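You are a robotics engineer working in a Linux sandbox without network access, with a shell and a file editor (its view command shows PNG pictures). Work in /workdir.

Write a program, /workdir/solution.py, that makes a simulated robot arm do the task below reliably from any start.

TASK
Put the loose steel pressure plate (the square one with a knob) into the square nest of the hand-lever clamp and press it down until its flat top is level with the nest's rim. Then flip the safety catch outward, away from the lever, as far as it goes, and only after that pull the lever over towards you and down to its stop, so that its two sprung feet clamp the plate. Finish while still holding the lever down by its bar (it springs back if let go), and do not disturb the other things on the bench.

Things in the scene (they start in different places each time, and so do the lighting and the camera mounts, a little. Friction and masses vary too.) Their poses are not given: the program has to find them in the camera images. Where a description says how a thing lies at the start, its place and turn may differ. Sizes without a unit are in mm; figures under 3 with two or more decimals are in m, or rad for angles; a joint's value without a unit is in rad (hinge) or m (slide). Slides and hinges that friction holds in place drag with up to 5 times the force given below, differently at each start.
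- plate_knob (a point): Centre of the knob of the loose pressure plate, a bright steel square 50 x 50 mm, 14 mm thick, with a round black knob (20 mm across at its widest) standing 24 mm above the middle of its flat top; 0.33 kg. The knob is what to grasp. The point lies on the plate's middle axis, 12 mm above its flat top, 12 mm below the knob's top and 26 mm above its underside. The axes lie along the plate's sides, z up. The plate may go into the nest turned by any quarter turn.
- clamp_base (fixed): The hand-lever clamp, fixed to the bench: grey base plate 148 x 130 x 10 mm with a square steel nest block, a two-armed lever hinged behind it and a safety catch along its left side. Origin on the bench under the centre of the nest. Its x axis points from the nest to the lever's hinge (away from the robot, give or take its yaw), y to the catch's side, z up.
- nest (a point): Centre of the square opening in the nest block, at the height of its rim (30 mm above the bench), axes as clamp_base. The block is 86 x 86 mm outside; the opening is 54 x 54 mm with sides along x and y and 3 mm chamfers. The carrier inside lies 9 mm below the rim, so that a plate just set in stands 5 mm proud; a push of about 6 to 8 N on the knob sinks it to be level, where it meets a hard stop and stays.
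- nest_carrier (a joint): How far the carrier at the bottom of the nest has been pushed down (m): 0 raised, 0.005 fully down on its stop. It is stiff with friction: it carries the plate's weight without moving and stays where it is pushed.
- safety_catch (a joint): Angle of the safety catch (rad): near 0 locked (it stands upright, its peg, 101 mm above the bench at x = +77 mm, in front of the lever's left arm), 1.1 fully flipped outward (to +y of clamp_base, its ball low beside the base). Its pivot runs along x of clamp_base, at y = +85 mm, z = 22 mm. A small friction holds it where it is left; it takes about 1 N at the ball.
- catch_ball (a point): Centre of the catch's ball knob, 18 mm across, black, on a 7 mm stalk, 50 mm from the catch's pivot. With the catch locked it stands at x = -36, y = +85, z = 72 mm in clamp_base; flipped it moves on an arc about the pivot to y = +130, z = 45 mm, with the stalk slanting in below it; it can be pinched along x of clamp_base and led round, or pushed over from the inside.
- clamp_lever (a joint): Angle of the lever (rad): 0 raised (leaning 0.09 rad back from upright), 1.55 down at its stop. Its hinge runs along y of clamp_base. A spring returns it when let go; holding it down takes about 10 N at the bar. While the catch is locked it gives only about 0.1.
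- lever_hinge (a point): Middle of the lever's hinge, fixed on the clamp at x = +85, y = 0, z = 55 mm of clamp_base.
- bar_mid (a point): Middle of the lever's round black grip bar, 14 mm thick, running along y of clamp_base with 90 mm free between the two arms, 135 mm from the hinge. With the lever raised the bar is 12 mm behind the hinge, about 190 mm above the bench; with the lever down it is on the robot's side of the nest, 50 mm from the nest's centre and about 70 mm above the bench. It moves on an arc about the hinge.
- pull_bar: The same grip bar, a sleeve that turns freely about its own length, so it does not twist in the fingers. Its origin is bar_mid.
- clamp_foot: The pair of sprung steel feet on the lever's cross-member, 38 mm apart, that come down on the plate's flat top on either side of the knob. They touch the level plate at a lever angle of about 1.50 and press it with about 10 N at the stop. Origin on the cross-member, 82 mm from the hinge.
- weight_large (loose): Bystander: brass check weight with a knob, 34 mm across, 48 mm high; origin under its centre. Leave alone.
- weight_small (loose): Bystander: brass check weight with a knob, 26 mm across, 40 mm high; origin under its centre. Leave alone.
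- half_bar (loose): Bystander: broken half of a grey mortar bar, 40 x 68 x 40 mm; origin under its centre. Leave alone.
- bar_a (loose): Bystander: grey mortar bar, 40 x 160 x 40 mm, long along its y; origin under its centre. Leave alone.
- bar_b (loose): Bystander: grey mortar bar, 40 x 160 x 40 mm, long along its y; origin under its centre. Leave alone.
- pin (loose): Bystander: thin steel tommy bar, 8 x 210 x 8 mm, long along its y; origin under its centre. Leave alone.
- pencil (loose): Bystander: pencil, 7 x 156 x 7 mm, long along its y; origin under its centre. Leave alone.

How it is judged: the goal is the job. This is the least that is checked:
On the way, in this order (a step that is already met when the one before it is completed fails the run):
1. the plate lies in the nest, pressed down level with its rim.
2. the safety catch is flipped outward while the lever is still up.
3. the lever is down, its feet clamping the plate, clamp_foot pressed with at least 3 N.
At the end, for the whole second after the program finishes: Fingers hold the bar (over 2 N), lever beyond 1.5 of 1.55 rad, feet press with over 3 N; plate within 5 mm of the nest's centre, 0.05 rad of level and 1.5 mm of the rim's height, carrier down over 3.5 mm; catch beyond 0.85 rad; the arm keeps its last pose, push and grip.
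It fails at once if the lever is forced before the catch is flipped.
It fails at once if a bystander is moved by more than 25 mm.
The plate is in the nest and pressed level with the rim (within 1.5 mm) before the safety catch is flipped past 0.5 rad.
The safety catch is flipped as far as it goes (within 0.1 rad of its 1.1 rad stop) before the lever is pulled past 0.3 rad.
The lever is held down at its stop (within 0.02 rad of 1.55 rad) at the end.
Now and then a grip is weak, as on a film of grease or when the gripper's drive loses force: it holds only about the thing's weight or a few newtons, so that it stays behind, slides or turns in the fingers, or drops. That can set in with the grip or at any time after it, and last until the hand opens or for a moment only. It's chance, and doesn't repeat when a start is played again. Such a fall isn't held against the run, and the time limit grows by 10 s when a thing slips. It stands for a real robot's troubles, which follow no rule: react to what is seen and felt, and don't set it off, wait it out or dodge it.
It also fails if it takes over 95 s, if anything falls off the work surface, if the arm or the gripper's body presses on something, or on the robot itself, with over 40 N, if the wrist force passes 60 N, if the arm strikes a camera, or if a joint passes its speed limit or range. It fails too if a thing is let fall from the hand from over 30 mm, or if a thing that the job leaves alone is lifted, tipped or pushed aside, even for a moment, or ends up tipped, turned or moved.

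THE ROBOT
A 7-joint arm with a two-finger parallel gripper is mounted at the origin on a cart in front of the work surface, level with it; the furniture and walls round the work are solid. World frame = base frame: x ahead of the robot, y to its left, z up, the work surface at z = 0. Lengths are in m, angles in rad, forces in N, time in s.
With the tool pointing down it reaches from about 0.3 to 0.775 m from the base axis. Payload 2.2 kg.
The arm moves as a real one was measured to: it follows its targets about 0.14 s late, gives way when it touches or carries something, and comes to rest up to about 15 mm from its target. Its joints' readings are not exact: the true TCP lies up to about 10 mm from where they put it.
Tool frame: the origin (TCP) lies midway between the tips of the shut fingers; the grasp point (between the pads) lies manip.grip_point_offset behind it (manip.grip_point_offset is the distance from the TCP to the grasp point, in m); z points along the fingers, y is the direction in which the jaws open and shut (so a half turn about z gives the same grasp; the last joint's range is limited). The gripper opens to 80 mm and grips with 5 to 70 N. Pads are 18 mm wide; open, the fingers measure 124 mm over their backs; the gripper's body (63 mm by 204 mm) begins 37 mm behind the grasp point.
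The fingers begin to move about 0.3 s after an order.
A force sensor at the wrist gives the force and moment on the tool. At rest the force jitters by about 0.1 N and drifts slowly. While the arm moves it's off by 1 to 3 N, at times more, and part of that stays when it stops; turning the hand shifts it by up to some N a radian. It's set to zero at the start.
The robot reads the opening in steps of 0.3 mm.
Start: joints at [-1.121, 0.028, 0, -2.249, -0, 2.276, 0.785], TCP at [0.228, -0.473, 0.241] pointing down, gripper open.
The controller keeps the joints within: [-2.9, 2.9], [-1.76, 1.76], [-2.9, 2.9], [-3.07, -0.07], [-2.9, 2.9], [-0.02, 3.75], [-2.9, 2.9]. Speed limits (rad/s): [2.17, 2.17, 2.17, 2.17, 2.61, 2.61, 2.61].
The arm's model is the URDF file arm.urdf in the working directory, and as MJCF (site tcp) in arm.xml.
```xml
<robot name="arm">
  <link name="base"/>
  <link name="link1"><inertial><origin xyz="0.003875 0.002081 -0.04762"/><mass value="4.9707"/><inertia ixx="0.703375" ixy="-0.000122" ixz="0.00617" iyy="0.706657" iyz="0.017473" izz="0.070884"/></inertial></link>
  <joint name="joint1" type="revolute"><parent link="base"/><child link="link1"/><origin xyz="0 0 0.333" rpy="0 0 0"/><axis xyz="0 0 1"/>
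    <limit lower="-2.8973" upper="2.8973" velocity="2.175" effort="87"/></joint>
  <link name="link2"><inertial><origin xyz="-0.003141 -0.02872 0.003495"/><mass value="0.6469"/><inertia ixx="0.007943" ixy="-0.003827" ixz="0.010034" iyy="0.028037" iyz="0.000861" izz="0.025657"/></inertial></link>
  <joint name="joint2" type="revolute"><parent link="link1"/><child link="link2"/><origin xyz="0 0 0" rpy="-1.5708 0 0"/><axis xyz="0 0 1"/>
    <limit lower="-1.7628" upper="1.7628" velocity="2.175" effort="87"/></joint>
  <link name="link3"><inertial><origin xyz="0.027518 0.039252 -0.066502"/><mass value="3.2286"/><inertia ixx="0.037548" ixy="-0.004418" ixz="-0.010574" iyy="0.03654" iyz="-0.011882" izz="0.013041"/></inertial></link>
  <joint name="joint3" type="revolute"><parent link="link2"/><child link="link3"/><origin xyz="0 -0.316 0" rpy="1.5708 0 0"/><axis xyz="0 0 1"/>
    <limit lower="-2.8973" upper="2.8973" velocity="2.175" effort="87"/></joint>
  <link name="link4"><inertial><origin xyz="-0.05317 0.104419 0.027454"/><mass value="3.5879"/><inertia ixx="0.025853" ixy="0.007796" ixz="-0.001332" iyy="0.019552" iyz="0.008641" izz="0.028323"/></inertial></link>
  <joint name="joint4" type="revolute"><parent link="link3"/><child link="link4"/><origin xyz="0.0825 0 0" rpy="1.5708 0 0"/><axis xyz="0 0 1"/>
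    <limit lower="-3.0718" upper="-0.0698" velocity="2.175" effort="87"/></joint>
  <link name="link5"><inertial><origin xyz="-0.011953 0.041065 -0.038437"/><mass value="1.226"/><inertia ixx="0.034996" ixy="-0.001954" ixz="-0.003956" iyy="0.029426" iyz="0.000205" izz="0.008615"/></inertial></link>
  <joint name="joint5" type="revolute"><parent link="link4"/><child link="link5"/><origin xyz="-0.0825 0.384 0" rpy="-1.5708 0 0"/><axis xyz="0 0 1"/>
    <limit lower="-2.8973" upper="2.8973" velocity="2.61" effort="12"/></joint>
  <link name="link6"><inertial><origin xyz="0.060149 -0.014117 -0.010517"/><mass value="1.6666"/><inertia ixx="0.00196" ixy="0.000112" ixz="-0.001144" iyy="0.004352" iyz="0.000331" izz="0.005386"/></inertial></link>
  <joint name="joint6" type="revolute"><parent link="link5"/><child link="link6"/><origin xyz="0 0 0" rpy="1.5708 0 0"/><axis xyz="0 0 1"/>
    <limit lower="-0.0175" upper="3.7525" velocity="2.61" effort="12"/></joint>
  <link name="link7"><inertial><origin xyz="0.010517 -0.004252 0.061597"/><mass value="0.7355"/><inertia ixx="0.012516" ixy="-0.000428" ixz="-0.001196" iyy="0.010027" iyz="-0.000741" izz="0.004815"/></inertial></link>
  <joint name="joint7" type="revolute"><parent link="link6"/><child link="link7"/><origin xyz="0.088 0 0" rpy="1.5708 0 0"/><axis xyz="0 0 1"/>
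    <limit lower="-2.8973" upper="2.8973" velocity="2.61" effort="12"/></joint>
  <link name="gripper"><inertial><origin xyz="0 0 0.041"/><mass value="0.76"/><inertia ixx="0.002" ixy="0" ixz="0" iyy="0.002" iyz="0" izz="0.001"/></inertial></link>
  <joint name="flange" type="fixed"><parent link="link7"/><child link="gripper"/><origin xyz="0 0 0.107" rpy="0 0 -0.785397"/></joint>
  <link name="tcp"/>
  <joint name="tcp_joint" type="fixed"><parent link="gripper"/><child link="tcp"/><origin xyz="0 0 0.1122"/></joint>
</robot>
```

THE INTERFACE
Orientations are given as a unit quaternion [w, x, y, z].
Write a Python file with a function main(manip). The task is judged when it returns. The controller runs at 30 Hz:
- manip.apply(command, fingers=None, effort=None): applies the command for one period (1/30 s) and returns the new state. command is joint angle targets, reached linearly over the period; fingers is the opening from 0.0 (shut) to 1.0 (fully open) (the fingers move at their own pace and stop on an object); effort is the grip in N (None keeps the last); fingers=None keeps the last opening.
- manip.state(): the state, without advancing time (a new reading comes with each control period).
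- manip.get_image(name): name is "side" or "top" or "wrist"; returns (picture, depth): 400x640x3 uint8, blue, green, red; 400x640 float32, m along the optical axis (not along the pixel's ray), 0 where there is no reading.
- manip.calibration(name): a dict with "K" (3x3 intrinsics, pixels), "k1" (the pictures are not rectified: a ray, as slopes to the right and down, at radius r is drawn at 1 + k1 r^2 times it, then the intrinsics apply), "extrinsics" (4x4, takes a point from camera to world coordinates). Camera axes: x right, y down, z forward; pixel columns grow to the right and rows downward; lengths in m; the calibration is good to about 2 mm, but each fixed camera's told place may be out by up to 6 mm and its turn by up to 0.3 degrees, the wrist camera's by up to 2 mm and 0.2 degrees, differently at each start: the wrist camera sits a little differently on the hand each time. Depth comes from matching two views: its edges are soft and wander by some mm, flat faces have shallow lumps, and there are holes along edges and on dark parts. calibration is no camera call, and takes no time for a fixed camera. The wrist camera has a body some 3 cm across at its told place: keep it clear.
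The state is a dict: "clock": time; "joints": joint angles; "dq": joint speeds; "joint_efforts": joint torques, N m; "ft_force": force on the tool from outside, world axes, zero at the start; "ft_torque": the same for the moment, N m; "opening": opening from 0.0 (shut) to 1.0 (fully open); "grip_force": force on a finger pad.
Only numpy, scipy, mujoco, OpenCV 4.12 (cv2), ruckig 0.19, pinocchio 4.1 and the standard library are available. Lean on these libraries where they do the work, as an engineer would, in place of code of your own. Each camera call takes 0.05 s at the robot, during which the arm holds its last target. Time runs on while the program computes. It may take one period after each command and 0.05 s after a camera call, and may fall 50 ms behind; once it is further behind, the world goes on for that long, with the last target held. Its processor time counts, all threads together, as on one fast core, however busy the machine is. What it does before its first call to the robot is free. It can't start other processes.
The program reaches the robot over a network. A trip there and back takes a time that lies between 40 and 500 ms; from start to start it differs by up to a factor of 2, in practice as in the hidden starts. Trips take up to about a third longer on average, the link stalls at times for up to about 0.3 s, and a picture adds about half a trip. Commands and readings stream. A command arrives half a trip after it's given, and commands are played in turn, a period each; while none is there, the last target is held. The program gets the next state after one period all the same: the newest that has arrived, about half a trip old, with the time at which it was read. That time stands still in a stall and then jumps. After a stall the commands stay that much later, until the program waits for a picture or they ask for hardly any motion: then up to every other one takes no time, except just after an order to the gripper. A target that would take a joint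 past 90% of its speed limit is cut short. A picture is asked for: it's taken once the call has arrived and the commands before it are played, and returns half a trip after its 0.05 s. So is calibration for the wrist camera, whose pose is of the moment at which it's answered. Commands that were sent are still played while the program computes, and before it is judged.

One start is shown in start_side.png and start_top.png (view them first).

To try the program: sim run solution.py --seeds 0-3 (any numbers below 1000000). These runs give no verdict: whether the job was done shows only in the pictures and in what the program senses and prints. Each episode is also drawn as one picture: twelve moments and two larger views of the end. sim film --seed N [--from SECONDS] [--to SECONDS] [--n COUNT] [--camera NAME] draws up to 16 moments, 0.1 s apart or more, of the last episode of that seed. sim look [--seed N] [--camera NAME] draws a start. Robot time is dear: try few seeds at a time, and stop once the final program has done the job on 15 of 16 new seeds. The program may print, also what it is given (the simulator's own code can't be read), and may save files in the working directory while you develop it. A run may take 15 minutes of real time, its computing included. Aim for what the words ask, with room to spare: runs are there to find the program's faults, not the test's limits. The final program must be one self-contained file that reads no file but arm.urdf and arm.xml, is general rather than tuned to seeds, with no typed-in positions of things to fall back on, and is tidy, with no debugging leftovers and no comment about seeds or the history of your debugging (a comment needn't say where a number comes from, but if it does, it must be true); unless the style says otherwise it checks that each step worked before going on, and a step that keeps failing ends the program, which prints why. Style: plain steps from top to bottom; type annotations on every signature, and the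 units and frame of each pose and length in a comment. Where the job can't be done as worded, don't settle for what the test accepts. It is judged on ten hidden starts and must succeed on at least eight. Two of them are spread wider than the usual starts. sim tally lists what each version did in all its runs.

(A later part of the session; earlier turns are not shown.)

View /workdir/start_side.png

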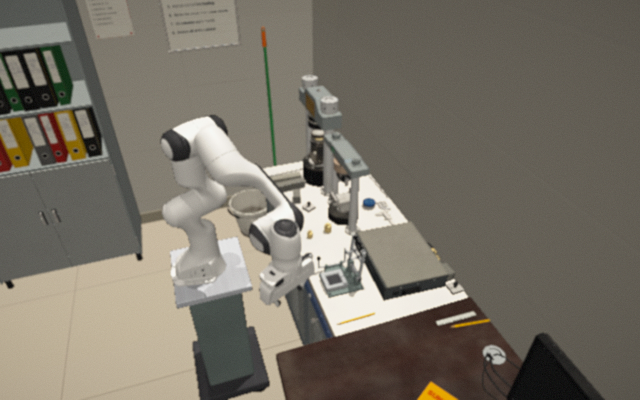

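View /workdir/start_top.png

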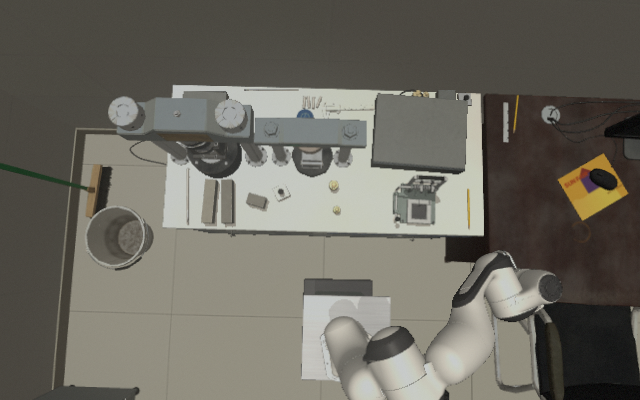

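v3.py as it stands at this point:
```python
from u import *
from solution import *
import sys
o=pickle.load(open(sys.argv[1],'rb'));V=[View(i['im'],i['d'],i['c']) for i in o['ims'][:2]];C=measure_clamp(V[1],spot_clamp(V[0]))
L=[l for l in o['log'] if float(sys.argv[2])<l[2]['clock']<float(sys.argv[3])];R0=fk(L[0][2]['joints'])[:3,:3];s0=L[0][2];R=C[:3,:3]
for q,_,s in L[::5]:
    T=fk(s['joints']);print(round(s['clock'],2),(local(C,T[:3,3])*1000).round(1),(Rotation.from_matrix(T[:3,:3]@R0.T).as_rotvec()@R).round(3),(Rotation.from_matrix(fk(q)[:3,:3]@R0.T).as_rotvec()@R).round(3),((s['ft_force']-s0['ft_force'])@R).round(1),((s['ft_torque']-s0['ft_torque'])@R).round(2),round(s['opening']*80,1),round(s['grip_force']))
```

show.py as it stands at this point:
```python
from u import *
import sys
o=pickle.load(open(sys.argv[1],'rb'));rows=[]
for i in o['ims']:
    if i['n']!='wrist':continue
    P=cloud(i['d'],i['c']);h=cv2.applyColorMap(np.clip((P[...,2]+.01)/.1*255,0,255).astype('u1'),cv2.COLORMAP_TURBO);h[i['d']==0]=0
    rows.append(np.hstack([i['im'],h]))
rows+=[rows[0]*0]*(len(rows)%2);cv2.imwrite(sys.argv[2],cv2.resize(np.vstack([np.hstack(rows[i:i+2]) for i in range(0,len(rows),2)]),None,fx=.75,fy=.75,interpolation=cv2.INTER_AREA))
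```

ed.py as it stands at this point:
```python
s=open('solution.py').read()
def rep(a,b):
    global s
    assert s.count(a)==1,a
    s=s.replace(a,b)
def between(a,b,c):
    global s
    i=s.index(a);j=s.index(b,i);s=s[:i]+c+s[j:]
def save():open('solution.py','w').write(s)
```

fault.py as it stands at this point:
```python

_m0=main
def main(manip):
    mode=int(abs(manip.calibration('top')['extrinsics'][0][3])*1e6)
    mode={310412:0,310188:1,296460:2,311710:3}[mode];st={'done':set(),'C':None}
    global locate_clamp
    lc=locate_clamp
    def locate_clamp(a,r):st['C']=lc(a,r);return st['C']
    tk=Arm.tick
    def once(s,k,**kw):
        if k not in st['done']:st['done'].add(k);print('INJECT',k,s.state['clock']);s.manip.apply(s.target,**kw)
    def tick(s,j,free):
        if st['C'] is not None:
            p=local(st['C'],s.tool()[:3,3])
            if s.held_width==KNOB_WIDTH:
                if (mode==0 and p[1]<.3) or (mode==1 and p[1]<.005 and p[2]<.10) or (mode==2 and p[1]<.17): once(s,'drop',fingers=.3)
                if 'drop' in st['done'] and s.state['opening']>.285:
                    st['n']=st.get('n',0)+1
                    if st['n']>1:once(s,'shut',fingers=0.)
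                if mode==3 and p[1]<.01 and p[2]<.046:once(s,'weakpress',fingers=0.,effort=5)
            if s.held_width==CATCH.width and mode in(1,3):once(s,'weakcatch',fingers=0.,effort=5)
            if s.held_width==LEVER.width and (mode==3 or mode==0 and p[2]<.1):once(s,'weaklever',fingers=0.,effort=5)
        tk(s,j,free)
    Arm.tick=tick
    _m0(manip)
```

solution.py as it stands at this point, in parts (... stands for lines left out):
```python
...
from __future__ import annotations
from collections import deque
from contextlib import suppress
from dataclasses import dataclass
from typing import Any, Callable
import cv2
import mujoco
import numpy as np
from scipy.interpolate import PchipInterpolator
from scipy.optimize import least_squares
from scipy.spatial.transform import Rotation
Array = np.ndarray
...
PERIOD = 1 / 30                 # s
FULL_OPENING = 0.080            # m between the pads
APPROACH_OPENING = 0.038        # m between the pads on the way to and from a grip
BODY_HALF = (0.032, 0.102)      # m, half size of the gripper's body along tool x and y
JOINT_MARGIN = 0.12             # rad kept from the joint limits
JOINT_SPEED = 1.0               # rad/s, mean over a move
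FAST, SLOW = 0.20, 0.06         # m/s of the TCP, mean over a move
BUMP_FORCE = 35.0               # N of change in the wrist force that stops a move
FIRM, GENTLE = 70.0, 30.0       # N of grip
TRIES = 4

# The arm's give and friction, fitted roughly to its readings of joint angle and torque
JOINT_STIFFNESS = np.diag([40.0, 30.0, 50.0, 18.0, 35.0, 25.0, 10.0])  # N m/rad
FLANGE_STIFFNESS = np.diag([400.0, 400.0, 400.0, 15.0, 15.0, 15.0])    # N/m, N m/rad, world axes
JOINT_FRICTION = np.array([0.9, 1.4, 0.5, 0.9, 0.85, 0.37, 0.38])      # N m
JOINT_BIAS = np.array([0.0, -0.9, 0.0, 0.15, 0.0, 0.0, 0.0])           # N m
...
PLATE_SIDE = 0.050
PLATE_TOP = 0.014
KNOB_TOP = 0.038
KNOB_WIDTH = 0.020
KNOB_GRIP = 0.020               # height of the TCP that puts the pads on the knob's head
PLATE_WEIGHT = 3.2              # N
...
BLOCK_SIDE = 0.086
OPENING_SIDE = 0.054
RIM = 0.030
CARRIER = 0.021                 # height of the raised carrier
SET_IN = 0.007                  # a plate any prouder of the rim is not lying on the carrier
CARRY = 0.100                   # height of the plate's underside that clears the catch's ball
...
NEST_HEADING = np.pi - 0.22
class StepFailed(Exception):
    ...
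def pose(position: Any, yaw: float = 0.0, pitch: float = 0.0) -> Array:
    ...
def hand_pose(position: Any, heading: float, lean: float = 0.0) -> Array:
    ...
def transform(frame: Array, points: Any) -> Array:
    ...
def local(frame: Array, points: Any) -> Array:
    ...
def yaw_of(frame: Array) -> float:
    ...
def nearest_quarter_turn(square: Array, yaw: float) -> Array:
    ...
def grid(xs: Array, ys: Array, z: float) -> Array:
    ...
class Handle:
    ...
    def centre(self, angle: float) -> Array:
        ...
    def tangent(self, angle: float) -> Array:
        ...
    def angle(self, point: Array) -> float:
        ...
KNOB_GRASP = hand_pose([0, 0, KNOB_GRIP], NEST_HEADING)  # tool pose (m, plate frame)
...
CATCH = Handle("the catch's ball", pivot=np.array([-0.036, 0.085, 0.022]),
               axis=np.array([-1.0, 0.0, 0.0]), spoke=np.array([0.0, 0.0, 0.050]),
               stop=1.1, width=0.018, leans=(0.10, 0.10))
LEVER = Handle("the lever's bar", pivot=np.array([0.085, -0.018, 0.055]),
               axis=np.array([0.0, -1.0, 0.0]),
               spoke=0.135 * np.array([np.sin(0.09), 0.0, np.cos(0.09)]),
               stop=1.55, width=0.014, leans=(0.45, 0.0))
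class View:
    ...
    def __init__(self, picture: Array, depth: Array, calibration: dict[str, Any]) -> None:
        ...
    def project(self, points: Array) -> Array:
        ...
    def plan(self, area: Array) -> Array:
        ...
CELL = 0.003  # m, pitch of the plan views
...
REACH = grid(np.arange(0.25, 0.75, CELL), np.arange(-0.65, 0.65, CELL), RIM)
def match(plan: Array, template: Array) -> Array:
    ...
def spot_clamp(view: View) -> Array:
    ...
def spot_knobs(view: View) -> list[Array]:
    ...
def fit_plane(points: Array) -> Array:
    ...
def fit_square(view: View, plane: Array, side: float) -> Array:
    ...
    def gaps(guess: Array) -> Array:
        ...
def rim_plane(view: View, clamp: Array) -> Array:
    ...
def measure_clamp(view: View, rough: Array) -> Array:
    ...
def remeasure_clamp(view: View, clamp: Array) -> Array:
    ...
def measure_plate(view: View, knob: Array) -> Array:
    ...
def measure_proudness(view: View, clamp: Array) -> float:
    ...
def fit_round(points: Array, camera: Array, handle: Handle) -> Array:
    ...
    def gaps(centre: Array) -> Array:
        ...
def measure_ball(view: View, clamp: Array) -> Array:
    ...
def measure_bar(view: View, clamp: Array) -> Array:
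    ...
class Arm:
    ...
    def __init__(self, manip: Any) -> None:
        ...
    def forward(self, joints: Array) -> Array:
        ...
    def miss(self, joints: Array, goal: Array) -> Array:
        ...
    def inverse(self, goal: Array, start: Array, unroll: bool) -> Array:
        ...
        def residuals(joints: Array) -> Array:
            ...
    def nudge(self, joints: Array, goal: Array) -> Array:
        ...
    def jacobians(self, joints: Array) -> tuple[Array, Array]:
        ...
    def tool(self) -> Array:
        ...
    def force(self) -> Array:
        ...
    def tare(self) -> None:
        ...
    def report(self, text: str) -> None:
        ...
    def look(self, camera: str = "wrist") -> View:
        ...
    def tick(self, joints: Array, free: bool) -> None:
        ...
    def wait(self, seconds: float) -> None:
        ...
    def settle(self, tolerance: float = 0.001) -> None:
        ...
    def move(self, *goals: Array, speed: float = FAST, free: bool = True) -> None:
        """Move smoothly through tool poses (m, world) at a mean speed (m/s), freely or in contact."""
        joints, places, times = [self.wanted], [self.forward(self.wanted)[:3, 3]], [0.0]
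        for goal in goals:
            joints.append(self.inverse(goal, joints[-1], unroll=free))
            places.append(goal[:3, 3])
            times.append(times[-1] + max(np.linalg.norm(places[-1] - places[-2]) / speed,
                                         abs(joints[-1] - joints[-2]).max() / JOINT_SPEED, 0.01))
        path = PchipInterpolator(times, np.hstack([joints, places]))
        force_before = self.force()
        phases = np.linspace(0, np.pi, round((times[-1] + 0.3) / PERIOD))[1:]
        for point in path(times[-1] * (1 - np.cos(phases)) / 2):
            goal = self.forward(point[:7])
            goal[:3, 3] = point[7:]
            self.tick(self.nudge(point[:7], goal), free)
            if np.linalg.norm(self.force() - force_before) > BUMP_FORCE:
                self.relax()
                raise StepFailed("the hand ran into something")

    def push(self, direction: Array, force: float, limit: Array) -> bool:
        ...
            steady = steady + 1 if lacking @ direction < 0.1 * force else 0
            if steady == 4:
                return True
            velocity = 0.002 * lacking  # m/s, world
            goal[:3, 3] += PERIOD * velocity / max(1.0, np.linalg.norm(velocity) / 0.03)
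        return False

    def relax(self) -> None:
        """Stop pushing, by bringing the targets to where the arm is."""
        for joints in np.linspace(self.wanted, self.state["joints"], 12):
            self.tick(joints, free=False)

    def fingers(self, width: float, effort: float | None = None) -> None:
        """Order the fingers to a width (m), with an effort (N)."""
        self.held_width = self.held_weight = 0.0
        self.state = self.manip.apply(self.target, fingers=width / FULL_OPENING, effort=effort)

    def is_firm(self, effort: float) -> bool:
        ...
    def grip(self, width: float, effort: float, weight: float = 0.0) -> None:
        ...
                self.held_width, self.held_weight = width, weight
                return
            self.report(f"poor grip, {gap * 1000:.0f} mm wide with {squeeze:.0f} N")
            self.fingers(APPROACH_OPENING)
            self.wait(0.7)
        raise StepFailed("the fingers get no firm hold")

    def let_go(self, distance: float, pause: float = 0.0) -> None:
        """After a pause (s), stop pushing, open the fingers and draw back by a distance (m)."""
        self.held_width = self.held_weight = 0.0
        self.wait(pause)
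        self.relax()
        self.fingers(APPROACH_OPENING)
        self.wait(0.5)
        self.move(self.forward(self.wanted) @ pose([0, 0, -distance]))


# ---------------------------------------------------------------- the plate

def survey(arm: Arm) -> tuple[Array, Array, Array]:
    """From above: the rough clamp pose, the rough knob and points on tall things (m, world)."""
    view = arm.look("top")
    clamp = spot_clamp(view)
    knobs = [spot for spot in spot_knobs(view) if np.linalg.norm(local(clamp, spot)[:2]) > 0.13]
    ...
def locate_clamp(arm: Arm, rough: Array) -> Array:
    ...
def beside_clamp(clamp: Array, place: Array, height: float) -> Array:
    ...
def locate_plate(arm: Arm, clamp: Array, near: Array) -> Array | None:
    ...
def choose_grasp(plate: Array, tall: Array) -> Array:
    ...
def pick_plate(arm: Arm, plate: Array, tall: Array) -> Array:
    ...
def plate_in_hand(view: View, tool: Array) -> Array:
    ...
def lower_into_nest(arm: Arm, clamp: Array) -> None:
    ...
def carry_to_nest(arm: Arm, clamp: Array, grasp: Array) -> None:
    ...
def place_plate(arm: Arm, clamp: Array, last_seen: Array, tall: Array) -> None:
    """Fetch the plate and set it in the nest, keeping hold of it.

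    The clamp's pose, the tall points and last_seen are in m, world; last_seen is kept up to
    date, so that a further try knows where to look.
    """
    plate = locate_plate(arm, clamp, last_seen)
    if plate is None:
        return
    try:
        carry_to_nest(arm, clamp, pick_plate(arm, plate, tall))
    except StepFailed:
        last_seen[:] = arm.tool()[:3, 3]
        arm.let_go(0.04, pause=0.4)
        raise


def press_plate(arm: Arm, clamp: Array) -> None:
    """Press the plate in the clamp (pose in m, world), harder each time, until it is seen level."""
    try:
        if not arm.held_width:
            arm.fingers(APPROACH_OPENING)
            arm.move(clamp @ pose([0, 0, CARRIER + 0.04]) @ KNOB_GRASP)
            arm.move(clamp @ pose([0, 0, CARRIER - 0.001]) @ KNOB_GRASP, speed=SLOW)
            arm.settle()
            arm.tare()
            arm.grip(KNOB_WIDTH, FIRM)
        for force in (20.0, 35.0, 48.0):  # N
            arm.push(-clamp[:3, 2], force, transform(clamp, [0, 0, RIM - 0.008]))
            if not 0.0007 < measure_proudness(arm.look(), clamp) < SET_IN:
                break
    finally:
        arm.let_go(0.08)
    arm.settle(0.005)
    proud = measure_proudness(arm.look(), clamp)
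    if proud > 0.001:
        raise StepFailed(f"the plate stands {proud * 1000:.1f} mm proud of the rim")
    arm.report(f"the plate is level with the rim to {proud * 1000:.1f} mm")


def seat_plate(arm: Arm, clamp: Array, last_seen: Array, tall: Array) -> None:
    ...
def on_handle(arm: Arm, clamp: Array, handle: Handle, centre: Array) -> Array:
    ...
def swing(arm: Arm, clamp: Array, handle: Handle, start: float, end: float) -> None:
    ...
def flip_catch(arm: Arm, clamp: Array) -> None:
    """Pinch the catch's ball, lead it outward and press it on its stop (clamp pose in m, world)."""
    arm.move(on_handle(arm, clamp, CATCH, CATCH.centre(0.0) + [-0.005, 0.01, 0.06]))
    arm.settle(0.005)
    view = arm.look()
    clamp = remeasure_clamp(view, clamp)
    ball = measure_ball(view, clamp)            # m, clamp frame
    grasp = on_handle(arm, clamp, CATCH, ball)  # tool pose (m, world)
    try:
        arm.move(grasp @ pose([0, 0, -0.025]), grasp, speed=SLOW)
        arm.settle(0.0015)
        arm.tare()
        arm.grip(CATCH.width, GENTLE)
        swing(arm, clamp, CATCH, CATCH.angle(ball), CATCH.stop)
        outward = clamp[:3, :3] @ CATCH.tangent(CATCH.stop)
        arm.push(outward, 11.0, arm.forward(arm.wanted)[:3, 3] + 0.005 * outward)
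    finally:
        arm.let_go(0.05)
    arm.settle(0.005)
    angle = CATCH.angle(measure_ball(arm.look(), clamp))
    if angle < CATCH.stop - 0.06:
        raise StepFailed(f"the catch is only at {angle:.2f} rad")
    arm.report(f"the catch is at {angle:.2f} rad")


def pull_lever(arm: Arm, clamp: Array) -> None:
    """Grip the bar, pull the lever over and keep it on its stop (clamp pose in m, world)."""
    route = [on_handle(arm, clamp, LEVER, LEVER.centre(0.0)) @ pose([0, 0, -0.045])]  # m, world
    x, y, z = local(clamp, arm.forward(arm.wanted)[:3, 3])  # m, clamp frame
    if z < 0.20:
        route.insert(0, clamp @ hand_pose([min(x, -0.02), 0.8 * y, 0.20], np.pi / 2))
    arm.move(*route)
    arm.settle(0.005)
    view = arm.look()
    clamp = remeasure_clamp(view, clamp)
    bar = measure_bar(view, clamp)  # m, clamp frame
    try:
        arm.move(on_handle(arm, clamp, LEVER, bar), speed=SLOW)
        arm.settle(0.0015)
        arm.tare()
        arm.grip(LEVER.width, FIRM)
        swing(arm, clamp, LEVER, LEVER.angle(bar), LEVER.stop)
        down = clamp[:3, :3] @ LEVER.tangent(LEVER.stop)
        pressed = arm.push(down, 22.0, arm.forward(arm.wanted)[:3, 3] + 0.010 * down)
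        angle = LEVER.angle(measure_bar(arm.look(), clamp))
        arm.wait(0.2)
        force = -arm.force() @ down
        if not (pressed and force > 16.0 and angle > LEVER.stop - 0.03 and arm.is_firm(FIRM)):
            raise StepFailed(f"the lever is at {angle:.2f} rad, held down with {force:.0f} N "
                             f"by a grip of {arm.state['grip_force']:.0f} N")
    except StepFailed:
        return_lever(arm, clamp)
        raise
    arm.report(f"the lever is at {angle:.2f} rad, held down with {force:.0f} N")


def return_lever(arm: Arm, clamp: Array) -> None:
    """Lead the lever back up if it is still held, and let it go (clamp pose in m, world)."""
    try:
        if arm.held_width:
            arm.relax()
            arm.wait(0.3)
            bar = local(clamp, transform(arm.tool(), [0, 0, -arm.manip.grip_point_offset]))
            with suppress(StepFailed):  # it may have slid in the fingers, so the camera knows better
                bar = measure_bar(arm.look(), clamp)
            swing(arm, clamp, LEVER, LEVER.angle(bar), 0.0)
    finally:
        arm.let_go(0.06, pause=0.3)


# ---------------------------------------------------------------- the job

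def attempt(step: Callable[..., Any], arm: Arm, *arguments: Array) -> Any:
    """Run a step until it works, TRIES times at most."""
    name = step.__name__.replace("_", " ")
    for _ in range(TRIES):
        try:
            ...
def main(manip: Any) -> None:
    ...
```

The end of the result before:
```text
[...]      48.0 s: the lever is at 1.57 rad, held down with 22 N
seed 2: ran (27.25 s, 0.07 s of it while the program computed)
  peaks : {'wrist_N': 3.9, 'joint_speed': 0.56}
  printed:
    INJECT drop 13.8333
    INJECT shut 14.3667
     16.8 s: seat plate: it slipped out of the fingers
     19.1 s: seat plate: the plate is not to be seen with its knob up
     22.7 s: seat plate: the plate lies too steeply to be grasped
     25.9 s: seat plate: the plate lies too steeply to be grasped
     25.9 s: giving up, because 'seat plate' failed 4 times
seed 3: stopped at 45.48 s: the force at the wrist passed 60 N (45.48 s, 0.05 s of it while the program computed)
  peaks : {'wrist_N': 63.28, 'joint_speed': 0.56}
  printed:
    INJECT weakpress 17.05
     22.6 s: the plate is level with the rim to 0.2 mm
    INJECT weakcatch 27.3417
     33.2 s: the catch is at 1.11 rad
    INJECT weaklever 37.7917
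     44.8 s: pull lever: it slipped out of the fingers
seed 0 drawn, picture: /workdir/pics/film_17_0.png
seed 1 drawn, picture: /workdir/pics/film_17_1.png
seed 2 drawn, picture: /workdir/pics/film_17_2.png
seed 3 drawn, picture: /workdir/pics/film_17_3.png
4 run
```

```bash
cd /workdir; tail -12 d/s3.txt; python v3.py d/s3.pkl 37 46; grep -A22 ' 5[12].*grip  ' d/s0.txt; sim film --seed 3 --from 40.5 --to 45.4 --n 12 --camera wrist; python show.py d/s2.pkl a.png; cp $(ls -t pics/part* | head -1) b.png
```

View /workdir/a.png

View /workdir/b.png

```text
 30.8- 31.3 move    [436.4 -75.6  61.8] miss [-7.5  1.2 27.9 -2.7 -8.6  2. ] F [-2.4 -1.8 -0.8] open 45.9 grip 0 None
 31.3- 32.0 settle  [428.4 -75.   90.1] miss [ 0.5  0.5 -0.4 -0.8 -1.2  2. ] F [-2.8 -2.  -0.4] open 45.9 grip 0 None
   measure_ball [-0.0325  0.1326  0.0452]
 32.0- 33.9 move    [ 537.4 -191.9  231.4] miss [ 16.6  -7.6  -1.  -11.2 -35.6 -13.4] F [-2.5 -2.3 -1.2] open 45.9 grip 0 None
 33.9- 34.2 settle  [ 554.2 -199.4  225.6] miss [-0.1 -0.1  4.7 -0.7 -5.8 -0.6] F [-2.4 -2.  -0.5] open 45.9 grip 0 None
   measure_bar [0.0991 0.     0.1907]
 34.2- 35.4 move    [ 571.8 -198.1  194.6] miss [ 4.2 -0.6 -3.2  3.7 -4.4 -0.8] F [-2.5 -1.8 -0.9] open 45.9 grip 0 None
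 35.4- 35.7 settle  [ 575.7 -199.4  190.2] miss [ 0.3  0.8  1.2 -1.3 -1.5  0.2] F [-2.1 -2.  -0.8] open 45.9 grip 0 None
 35.7- 36.6 grip    [ 575.1 -198.9  190.3] miss [ 1.   0.3  1.2 -1.5 -1.6  1. ] F [-3.5 -1.7 -1.7] open 13.0 grip 70 None
 36.6- 40.5 move    [ 427.9 -207.    74.4] miss [-1.7 -2.  -5.2 -0.8 10.6  0.1] F [-3.1 -0.4  2.5] open 13.0 grip 70 None
 40.5- 42.4 push    [ 426.8 -206.9   65.9] miss [-15.6   5.  -27.   18.7  38.   -0.1] F [-3.   0.  19.6] open 13.0 grip 70 True
   measure_bar [-0.0482  0.      0.0674]
37.02 [101.6  -0.2 181.6] [0. 0. 0.] [-0.004  0.018 -0.009] [0. 0. 0.] [0. 0. 0.] 13.0 70
37.19 [100.4  -0.2 181.7] [0.001 0.004 0.001] [-0.005  0.029 -0.009] [0.7 0.5 0.3] [ 0.07 -0.11  0.03] 13.0 70
37.36 [ 96.4  -0.2 182. ] [0.002 0.013 0.001] [-0.005  0.043 -0.01 ] [1.2 0.2 0.9] [ 0.1  -0.14  0.04] 13.0 70
37.52 [ 89.6  -0.1 182.1] [0.002 0.027 0.002] [-0.006  0.062 -0.01 ] [1.  0.6 0.6] [ 0.1  -0.16  0.04] 13.0 70
37.69 [ 81.   -0.  181.8] [0.003 0.045 0.002] [-0.006  0.083 -0.009] [0.5 0.6 0.6] [ 0.13 -0.19  0.04] 13.0 70
37.85 [ 71.5   0.1 180.9] [0.002 0.066 0.002] [-0.007  0.108 -0.01 ] [0.6 0.5 0.9] [ 0.15 -0.25  0.05] 13.0 70
38.02 [ 59.8   0.2 178.9] [0.002 0.091 0.002] [-0.007  0.135 -0.01 ] [0.9 0.5 1.5] [ 0.18 -0.31  0.05] 13.0 70
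38.19 [ 47.7   0.3 175.6] [0.002 0.118 0.002] [-0.008  0.163 -0.01 ] [0.9 0.7 1.2] [ 0.19 -0.36  0.04] 13.0 70
38.36 [ 35.1   0.4 171. ] [0.001 0.146 0.002] [-0.008  0.194 -0.011] [0.1 1.2 1.7] [ 0.22 -0.41  0.05] 13.0 70
38.52 [ 22.4   0.6 164.7] [0.001 0.176 0.002] [-0.009  0.224 -0.01 ] [0.7 0.6 2.3] [ 0.25 -0.46  0.05] 13.0 70
38.69 [ 10.1   0.7 157.1] [-0.     0.207  0.002] [-0.006  0.255 -0.009] [0.7 1.3 2.3] [ 0.3  -0.51  0.05] 13.0 70
38.86 [ -1.3   0.9 148.2] [-0.001  0.237  0.001] [-0.005  0.284 -0.009] [0.6 1.2 1.9] [ 0.39 -0.6   0.07] 13.0 70
39.02 [-11.4   1.  138.6] [-0.002  0.266  0.001] [-0.005  0.312 -0.009] [0.2 1.4 2.5] [ 0.42 -0.64  0.07] 13.0 70
39.19 [-20.2   1.1 128.4] [-0.004  0.294  0.001] [-0.01   0.332 -0.01 ] [0.7 1.5 2.4] [ 0.41 -0.7   0.07] 13.0 70
39.36 [-27.6   1.3 117.9] [-0.004  0.322  0.001] [-0.007  0.364 -0.009] [0.6 1.8 2.6] [ 0.45 -0.7   0.06] 13.0 70
39.52 [-33.6   1.4 107.5] [-0.004  0.347  0.001] [-0.005  0.387 -0.009] [-0.5  1.8  3.4] [ 0.52 -0.59  0.07] 13.0 70
39.69 [-38.3   1.5  97.6] [-0.004  0.371  0.001] [-0.005  0.409 -0.009] [-0.6  1.8  3.3] [ 0.49 -0.64  0.05] 13.0 70
39.86 [-41.8   1.6  88.6] [-0.004  0.391  0.001] [-0.004  0.428 -0.009] [-0.6  1.6  3.2] [ 0.47 -0.63  0.05] 13.0 70
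40.02 [-44.2   1.7  80.9] [-0.003  0.41   0.001] [-0.008  0.433 -0.01 ] [-1.2  1.9  3.7] [ 0.51 -0.51  0.06] 13.0 70
40.19 [-45.8   1.8  74.5] [-0.002  0.423  0.001] [-0.008  0.444 -0.009] [-1.4  1.9  3.9] [ 0.51 -0.51  0.06] 13.0 70
40.36 [-46.8   1.9  69.8] [-0.002  0.432  0.001] [-0.007  0.452 -0.009] [-1.5  1.8  3.7] [ 0.52 -0.46  0.05] 13.0 70
40.52 [-47.3   1.9  67.1] [-0.002  0.438  0.001] [-0.01   0.445 -0.01 ] [-1.8  2.   5. ] [ 0.58 -0.37  0.05] 13.0 70
40.69 [-47.4   1.9  66.7] [-0.002  0.44   0.001] [-0.01   0.444 -0.01 ] [-1.4  2.   5.4] [ 0.54 -0.5   0.04] 13.0 70
40.86 [-47.6   1.9  65.2] [-0.003  0.44   0.001] [-0.01   0.444 -0.01 ] [-1.9  2.7  7.5] [ 0.64 -0.33  0.05] 13.0 70
41.02 [-47.9   1.9  62.7] [-0.003  0.44   0.001] [-0.01   0.443 -0.01 ] [-2.7  3.   9.7] [ 0.77 -0.11  0.05] 13.0 70
41.19 [-48.2   2.   60.7] [-0.006  0.437 -0.   ] [-0.01   0.443 -0.01 ] [-2.4  2.8 13.1] [ 0.76 -0.18  0.05] 13.0 70
41.35 [-48.2   2.   60.4] [-0.009  0.432 -0.001] [-0.01   0.443 -0.009] [-2.7  2.9 15.2] [ 0.82 -0.12  0.04] 13.0 70
41.52 [-48.3   2.   60.2] [-0.012  0.429 -0.001] [-0.01   0.443 -0.009] [-2.6  2.8 16.7] [ 0.82 -0.17  0.05] 13.0 70
41.69 [-48.3   2.   60. ] [-0.015  0.424 -0.002] [-0.01   0.443 -0.009] [-2.6  2.6 18.4] [ 0.82 -0.23  0.05] 13.0 70
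41.85 [-48.3   2.1  59.8] [-0.017  0.42  -0.003] [-0.01   0.443 -0.009] [-2.2  2.5 19.8] [ 0.81 -0.28  0.05] 13.0 70
42.02 [-48.3   2.1  59.6] [-0.019  0.417 -0.003] [-0.01   0.443 -0.009] [-1.5  2.2 19.9] [ 0.75 -0.42  0.05] 13.0 70
42.19 [-48.3   2.1  59.5] [-0.021  0.414 -0.003] [-0.01   0.443 -0.009] [-1.5  2.  20.7] [ 0.74 -0.47  0.05] 13.0 70
42.35 [-48.3   2.1  59.4] [-0.022  0.411 -0.004] [-0.01   0.443 -0.009] [-1.3  2.2 21.3] [ 0.72 -0.53  0.05] 13.0 70
42.73 [-48.4   2.1  59.2] [-0.024  0.408 -0.004] [-0.01   0.443 -0.008] [-1.2  2.  22.4] [ 0.72 -0.57  0.05] 13.0 70
 51.1- 51.9 grip    [ 547.9 -350.7  190.1] miss [ 1.6 -0.1  1.8 -3.5 -2.1  2. ] F [-0.4 -0.1 -1.5] open 13.0 grip 70 None
 51.9- 55.7 move    [ 406.7 -309.3   75.1] miss [-0.1 -2.2 -5.5 -1.8  7.7  0.1] F [-2.   2.   4.3] open 13.6 grip 5 None
 55.7- 57.2 push    [ 405.5 -309.4   59.6] miss [ -9.4   4.6 -22.8  14.   23.6   0.3] F [ 0.   1.1 12.7] open 13.6 grip 5 False
   measure_bar [-0.051  -0.018   0.0625]
 57.7- 58.1 relax   [ 402.5 -306.8   42. ] miss [-0.6  0.3 -0.4  0.8  1.  -0.3] F [ 1.8 -0.3  3.8] open 0.3 grip 1 None
 58.7- 59.2 move    [ 405.2 -309.4   79.3] miss [-5.1  4.3 22.2 -1.3 -0.7  2.9] F [-0.5  0.4  3.1] open 38.0 grip 0 None
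 59.9- 60.3 relax   [ 417.6 -309.9  147.3] miss [-6.6  0.9 -4.4 -1.1 -3.4  7.7] F [  9.7  -6.  -11.7] open 79.9 grip 10 None
 59.2- 60.3 move    [ 417.6 -309.9  147.3] miss [-6.6  0.9 -4.4 -1.1 -3.4  7.7] F [  9.7  -6.  -11.7] open 79.9 grip 10 None
 60.7- 61.1 relax   [ 421.4 -311.2  150.3] miss [-5.5  1.8 -2.9 -1.9 -2.8 -3.5] F [ 10.4  -7.5 -14.2] open 79.9 grip 11 None
 60.3- 61.1 move    [ 421.4 -311.2  150.3] miss [-5.5  1.8 -2.9 -1.9 -2.8 -3.5] F [ 10.4  -7.5 -14.2] open 79.9 grip 11 None
 61.1- 62.3 move    [ 485.  -329.7  164. ] miss [  44.9  -12.4   66.3  -86.  -165.9   -5.6] F [  7.5  -6.5 -33.3] open 45.6 grip 20 None
 62.3- 63.3 settle  [ 528.4 -342.3  229.9] miss [ 1.5  0.3  0.5  0.2 -2.5 -2.1] F [ 0.3  0.3 -0.1] open 38.0 grip 0 None
   measure_bar [ 0.0968 -0.018   0.1889]
 63.3- 64.5 move    [ 541.9 -348.1  195. ] miss [ 7.1 -2.8 -4.5  2.3 -4.6 -0.6] F [0.  0.4 0.1] open 38.0 grip 0 None
 64.5- 65.2 settle  [ 547.9 -351.2  191.4] miss [ 1.1  0.3 -0.9  0.9  1.   0.6] F [0.1 0.1 0. ] open 38.0 grip 0 None
 65.2- 66.1 grip    [ 547.7 -351.1  191.1] miss [ 1.3  0.2 -0.6 -0.1 -0.3  0.5] F [-2.4  1.3  2. ] open 13.0 grip 70 None
 66.1- 69.9 move    [ 406.2 -309.5   75.4] miss [-0.2 -1.4 -7.2  1.6 11.3 -1.6] F [-1.1  1.4  4.5] open 13.0 grip 70 None
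 69.9- 71.1 push    [ 405.2 -309.1   66.8] miss [-10.4   5.4 -21.8  13.5  22.2  -1.8] F [-3.3  3.3 21.5] open 13.0 grip 70 True
   measure_bar [-0.05   -0.018   0.0667]
picture: /workdir/pics/part_1_3.png
```

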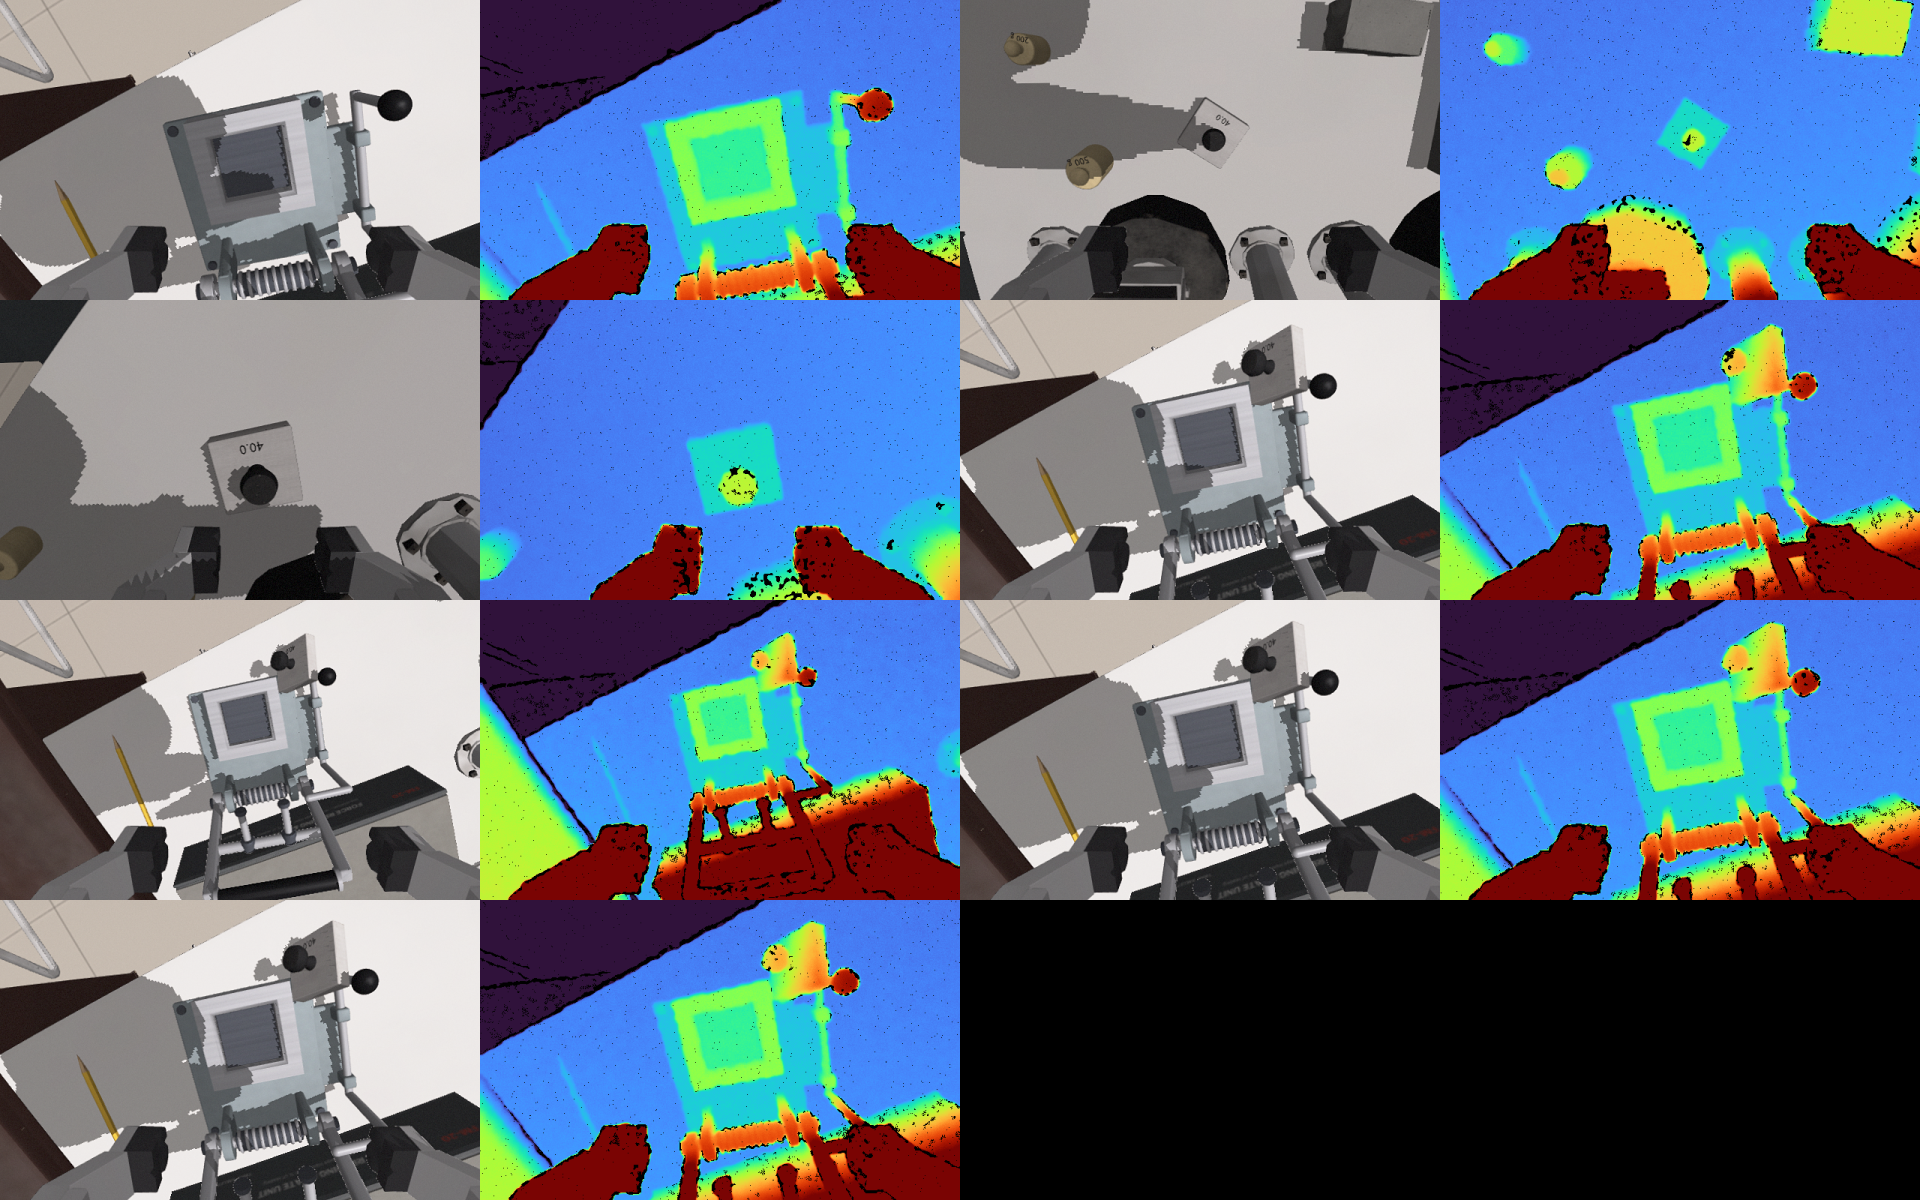

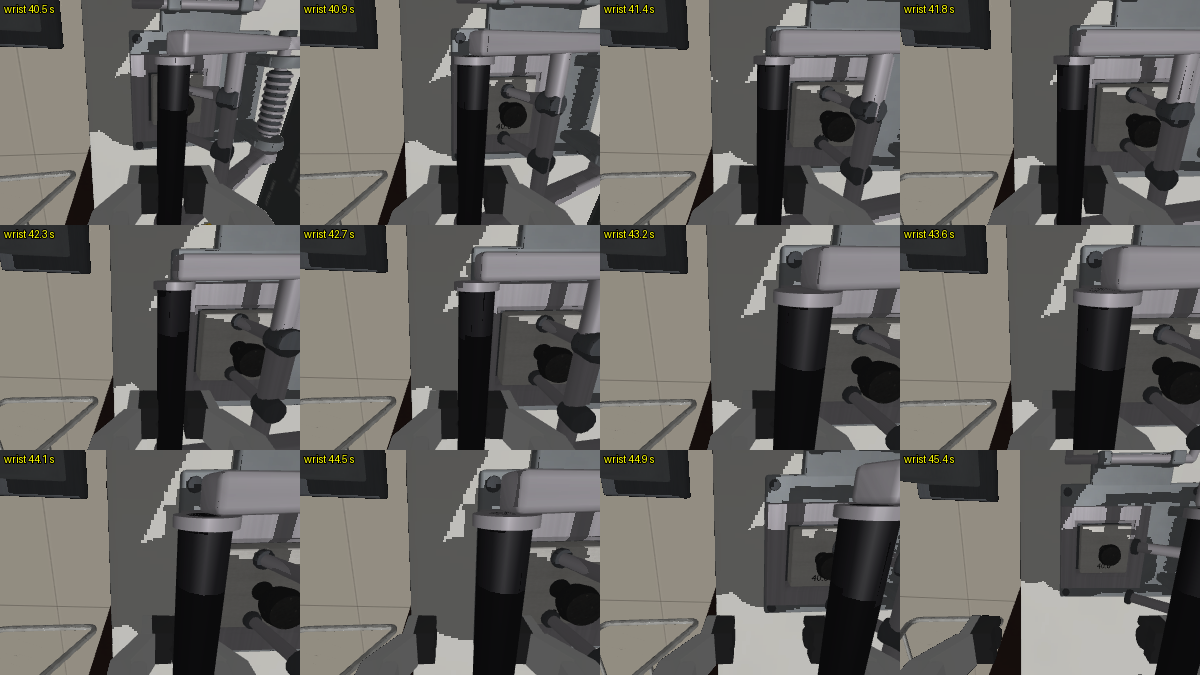

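```bash
cd /workdir; python - <<'E'
from ed import *
between('def return_lever','# ---------------------------------------------------------------- the job','''def return_lever(arm: Arm, clamp: Array) -> None:
    """Let the lever ride back up in the open hand, and draw away (clamp pose in m, world).

    A bar that slips goes in behind the pads, so the hand has to leave along the lever's arc.
    """
    arm.release()
    grip_point = local(clamp, transform(arm.tool(), [0, 0, -arm.manip.grip_point_offset]))
    swing(arm, clamp, LEVER, LEVER.angle(grip_point), 0.05)
    arm.withdraw(0.05)


''')
between('    def let_go','# ---------------------------------------------------------------- the plate','''    def release(self) -> None:
        """Stop pushing and open the fingers."""
        self.held_width = self.held_weight = 0.0
        self.ease_to(self.state["joints"], 0.4)
        self.fingers(APPROACH_OPENING, FIRM)
        self.wait(0.5)

    def withdraw(self, distance: float) -> None:
        """Draw the hand straight back along its fingers by a distance (m)."""
        self.move(self.forward(self.wanted) @ pose([0, 0, -distance]))


''')
between('    def relax(','    def fingers(','''    def ease_to(self, joints: Array, seconds: float) -> None:
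        """Ramp the targets to joint angles (rad) close by."""
        for between in np.linspace(self.wanted, joints, round(seconds / PERIOD)):
            self.tick(between, free=False)

''')
rep('''                self.relax()
''','''                self.ease_to(self.recent[0], len(self.recent) * PERIOD)
''')
rep('BUMP_FORCE = 35.0','BUMP_FORCE = 30.0')
rep('''        arm.let_go(0.04, pause=0.4)
''','''        arm.release(pause=0.4)
        arm.withdraw(0.04)
''')
rep('''    def release(self) -> None:
        """Stop pushing and open the fingers."""
        self.held_width = self.held_weight = 0.0
''','''    def release(self, pause: float = 0.0) -> None:
        """Stop pushing and open the fingers, after a pause (s) for the arm to come to rest."""
        self.held_width = self.held_weight = 0.0
        self.wait(pause)
''')
rep('        arm.let_go(0.08)\n','        arm.release()\n        arm.withdraw(0.08)\n')
rep('        arm.let_go(0.05)\n','        arm.release()\n        arm.withdraw(0.05)\n')
rep('''        pressed = arm.push(down, 22.0, arm.forward(arm.wanted)[:3, 3] + 0.010 * down)
''','''        if not arm.push(down, 21.0, arm.forward(arm.wanted)[:3, 3] + 0.009 * down):
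            raise StepFailed("the bar slides in the fingers")
''')
rep('pressed and force > 16.0','force > 15.0')
save()
E
sed -i "s/'relax'/'release'/" dbg.py; sed -i 's/(mode==0 and p\[1\]<.3)/(mode==0 and p[1]<.07)/' fault.py; sh go 0,3 fault.py; tail -22 d/s3.txt
```

```text
seed 0: ran (67.85 s, 0.12 s of it while the program computed)
  peaks : {'wrist_N': 23.8, 'joint_speed': 0.55}
  printed:
    INJECT drop 17.3583
    INJECT shut 17.9583
     20.4 s: seat plate: it slipped out of the fingers
     30.9 s: the plate is level with the rim to 0.1 mm
     41.8 s: the catch is at 1.10 rad
    INJECT weaklever 49.6
     57.3 s: pull lever: the bar slides in the fingers
     66.5 s: the lever is at 1.58 rad, held down with 20 N
seed 3: ran (58.39 s, 0.12 s of it while the program computed)
  peaks : {'wrist_N': 22.72, 'joint_speed': 0.56}
  printed:
    INJECT weakpress 17.05
     22.6 s: the plate is level with the rim to 0.2 mm
    INJECT weakcatch 27.3417
     33.2 s: the catch is at 1.11 rad
    INJECT weaklever 37.7917
     48.1 s: pull lever: the bar slides in the fingers
     57.0 s: the lever is at 1.57 rad, held down with 20 N
seed 0 drawn, picture: /workdir/pics/film_19_0.png
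seed 3 drawn, picture: /workdir/pics/film_19_3.png
2 run
 32.5- 33.2 settle  [428.  -74.6  89.6] miss [ 0.6  0.6 -0.4 -0.4 -1.4  1. ] F [-0.2  0.2  0.3] open 38.0 grip 0 None
   measure_ball [-0.0367  0.129   0.0439]
 33.2- 35.2 move    [ 539.6 -208.7  230.8] miss [ 15.5  -8.5  -0.2  -9.8 -34.4 -14.2] F [ 0.  -1.3 -0.2] open 38.0 grip 0 None
 35.2- 35.5 settle  [ 555.2 -217.1  225.9] miss [-0.1 -0.1  4.7 -0.9 -5.8 -0.9] F [ 0.4 -0.1  0. ] open 38.0 grip 0 None
   measure_bar [ 0.097 -0.018  0.188]
 35.5- 36.7 move    [ 572.5 -218.   194.7] miss [ 4.  -0.8 -3.1  2.9 -5.3 -2.5] F [-0.3  0.4 -0.1] open 38.0 grip 0 None
 36.7- 37.0 settle  [ 576.2 -219.6  190.4] miss [ 0.3  0.8  1.2 -2.  -1.6  0.1] F [ 0.2 -0.1  0.2] open 38.0 grip 0 None
 37.0- 37.8 grip    [ 575.8 -219.1  190.7] miss [ 0.7  0.3  0.9 -1.3 -1.4  0. ] F [-1.   0.1 -0.7] open 13.0 grip 70 None
 37.8- 41.6 move    [ 428.7 -227.1   74.9] miss [ 0.  -0.4 -6.4 -0.1  9.5 -1.4] F [-1.6  1.1  3.1] open 13.6 grip 5 None
 41.6- 42.8 push    [ 428.  -227.1   59.4] miss [ -7.7   2.6 -20.8   9.2  18.   -1.3] F [0.  0.8 9.4] open 13.6 grip 5 False
 42.8- 43.8 release [ 430.2 -227.3   62.8] miss [-2.2  0.2 -3.4  3.4  4.2 -1.6] F [-0.6  0.1  2.1] open 13.0 grip 0 None
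 43.8- 47.6 move    [ 567.1 -218.5  191. ] miss [ 2.2 -0.2 -1.1 -0.6 -4.8  1.5] F [ 0.1 -0.2 -0.5] open 38.0 grip 0 None
 47.6- 48.1 move    [ 559.4 -222.8  211.7] miss [-11.9   3.9  23.1  -1.   -9.1  -0.1] F [-0.2  0.  -1.1] open 38.0 grip 0 None
 48.1- 48.4 move    [ 550.4 -218.3  238.7] miss [ 4.8  1.  -8.1  1.5 -2.3 10.3] F [-0.9  0.5  0.5] open 38.0 grip 0 None
 48.4- 48.8 settle  [ 554.9 -216.9  228.9] miss [ 0.2 -0.3  1.7 -1.2 -2.8  1. ] F [ 0.1  0.1 -0.4] open 38.0 grip 0 None
   measure_bar [ 0.0972 -0.018   0.1878]
 48.8- 50.0 move    [ 572.4 -220.   193.1] miss [ 3.4 -0.2 -3.2  3.6 -4.9 -3.1] F [-0.2  0.1 -0.3] open 38.0 grip 0 None
 50.0- 50.4 settle  [ 575.8 -221.3  189. ] miss [ 0.   1.2  0.9 -1.7 -1.1  0.1] F [-0.1  0.4 -0.2] open 38.0 grip 0 None
 50.4- 51.2 grip    [ 576.2 -220.7  189.6] miss [-0.4  0.5  0.3 -0.8 -0.5 -1.3] F [ 0.1 -0.4 -0.4] open 13.0 grip 70 None
 51.2- 55.0 move    [ 428.7 -228.7   73. ] miss [-1.   1.3 -6.   1.6  9.6 -4. ] F [-1.7  0.3  3.9] open 13.0 grip 70 None
 55.0- 56.6 push    [ 427.7 -228.7   65.4] miss [-12.6   5.1 -24.1  16.   28.5  -4.4] F [-1.8  2.1 19.8] open 13.0 grip 70 True
   measure_bar [-0.05   -0.018   0.0667]
```

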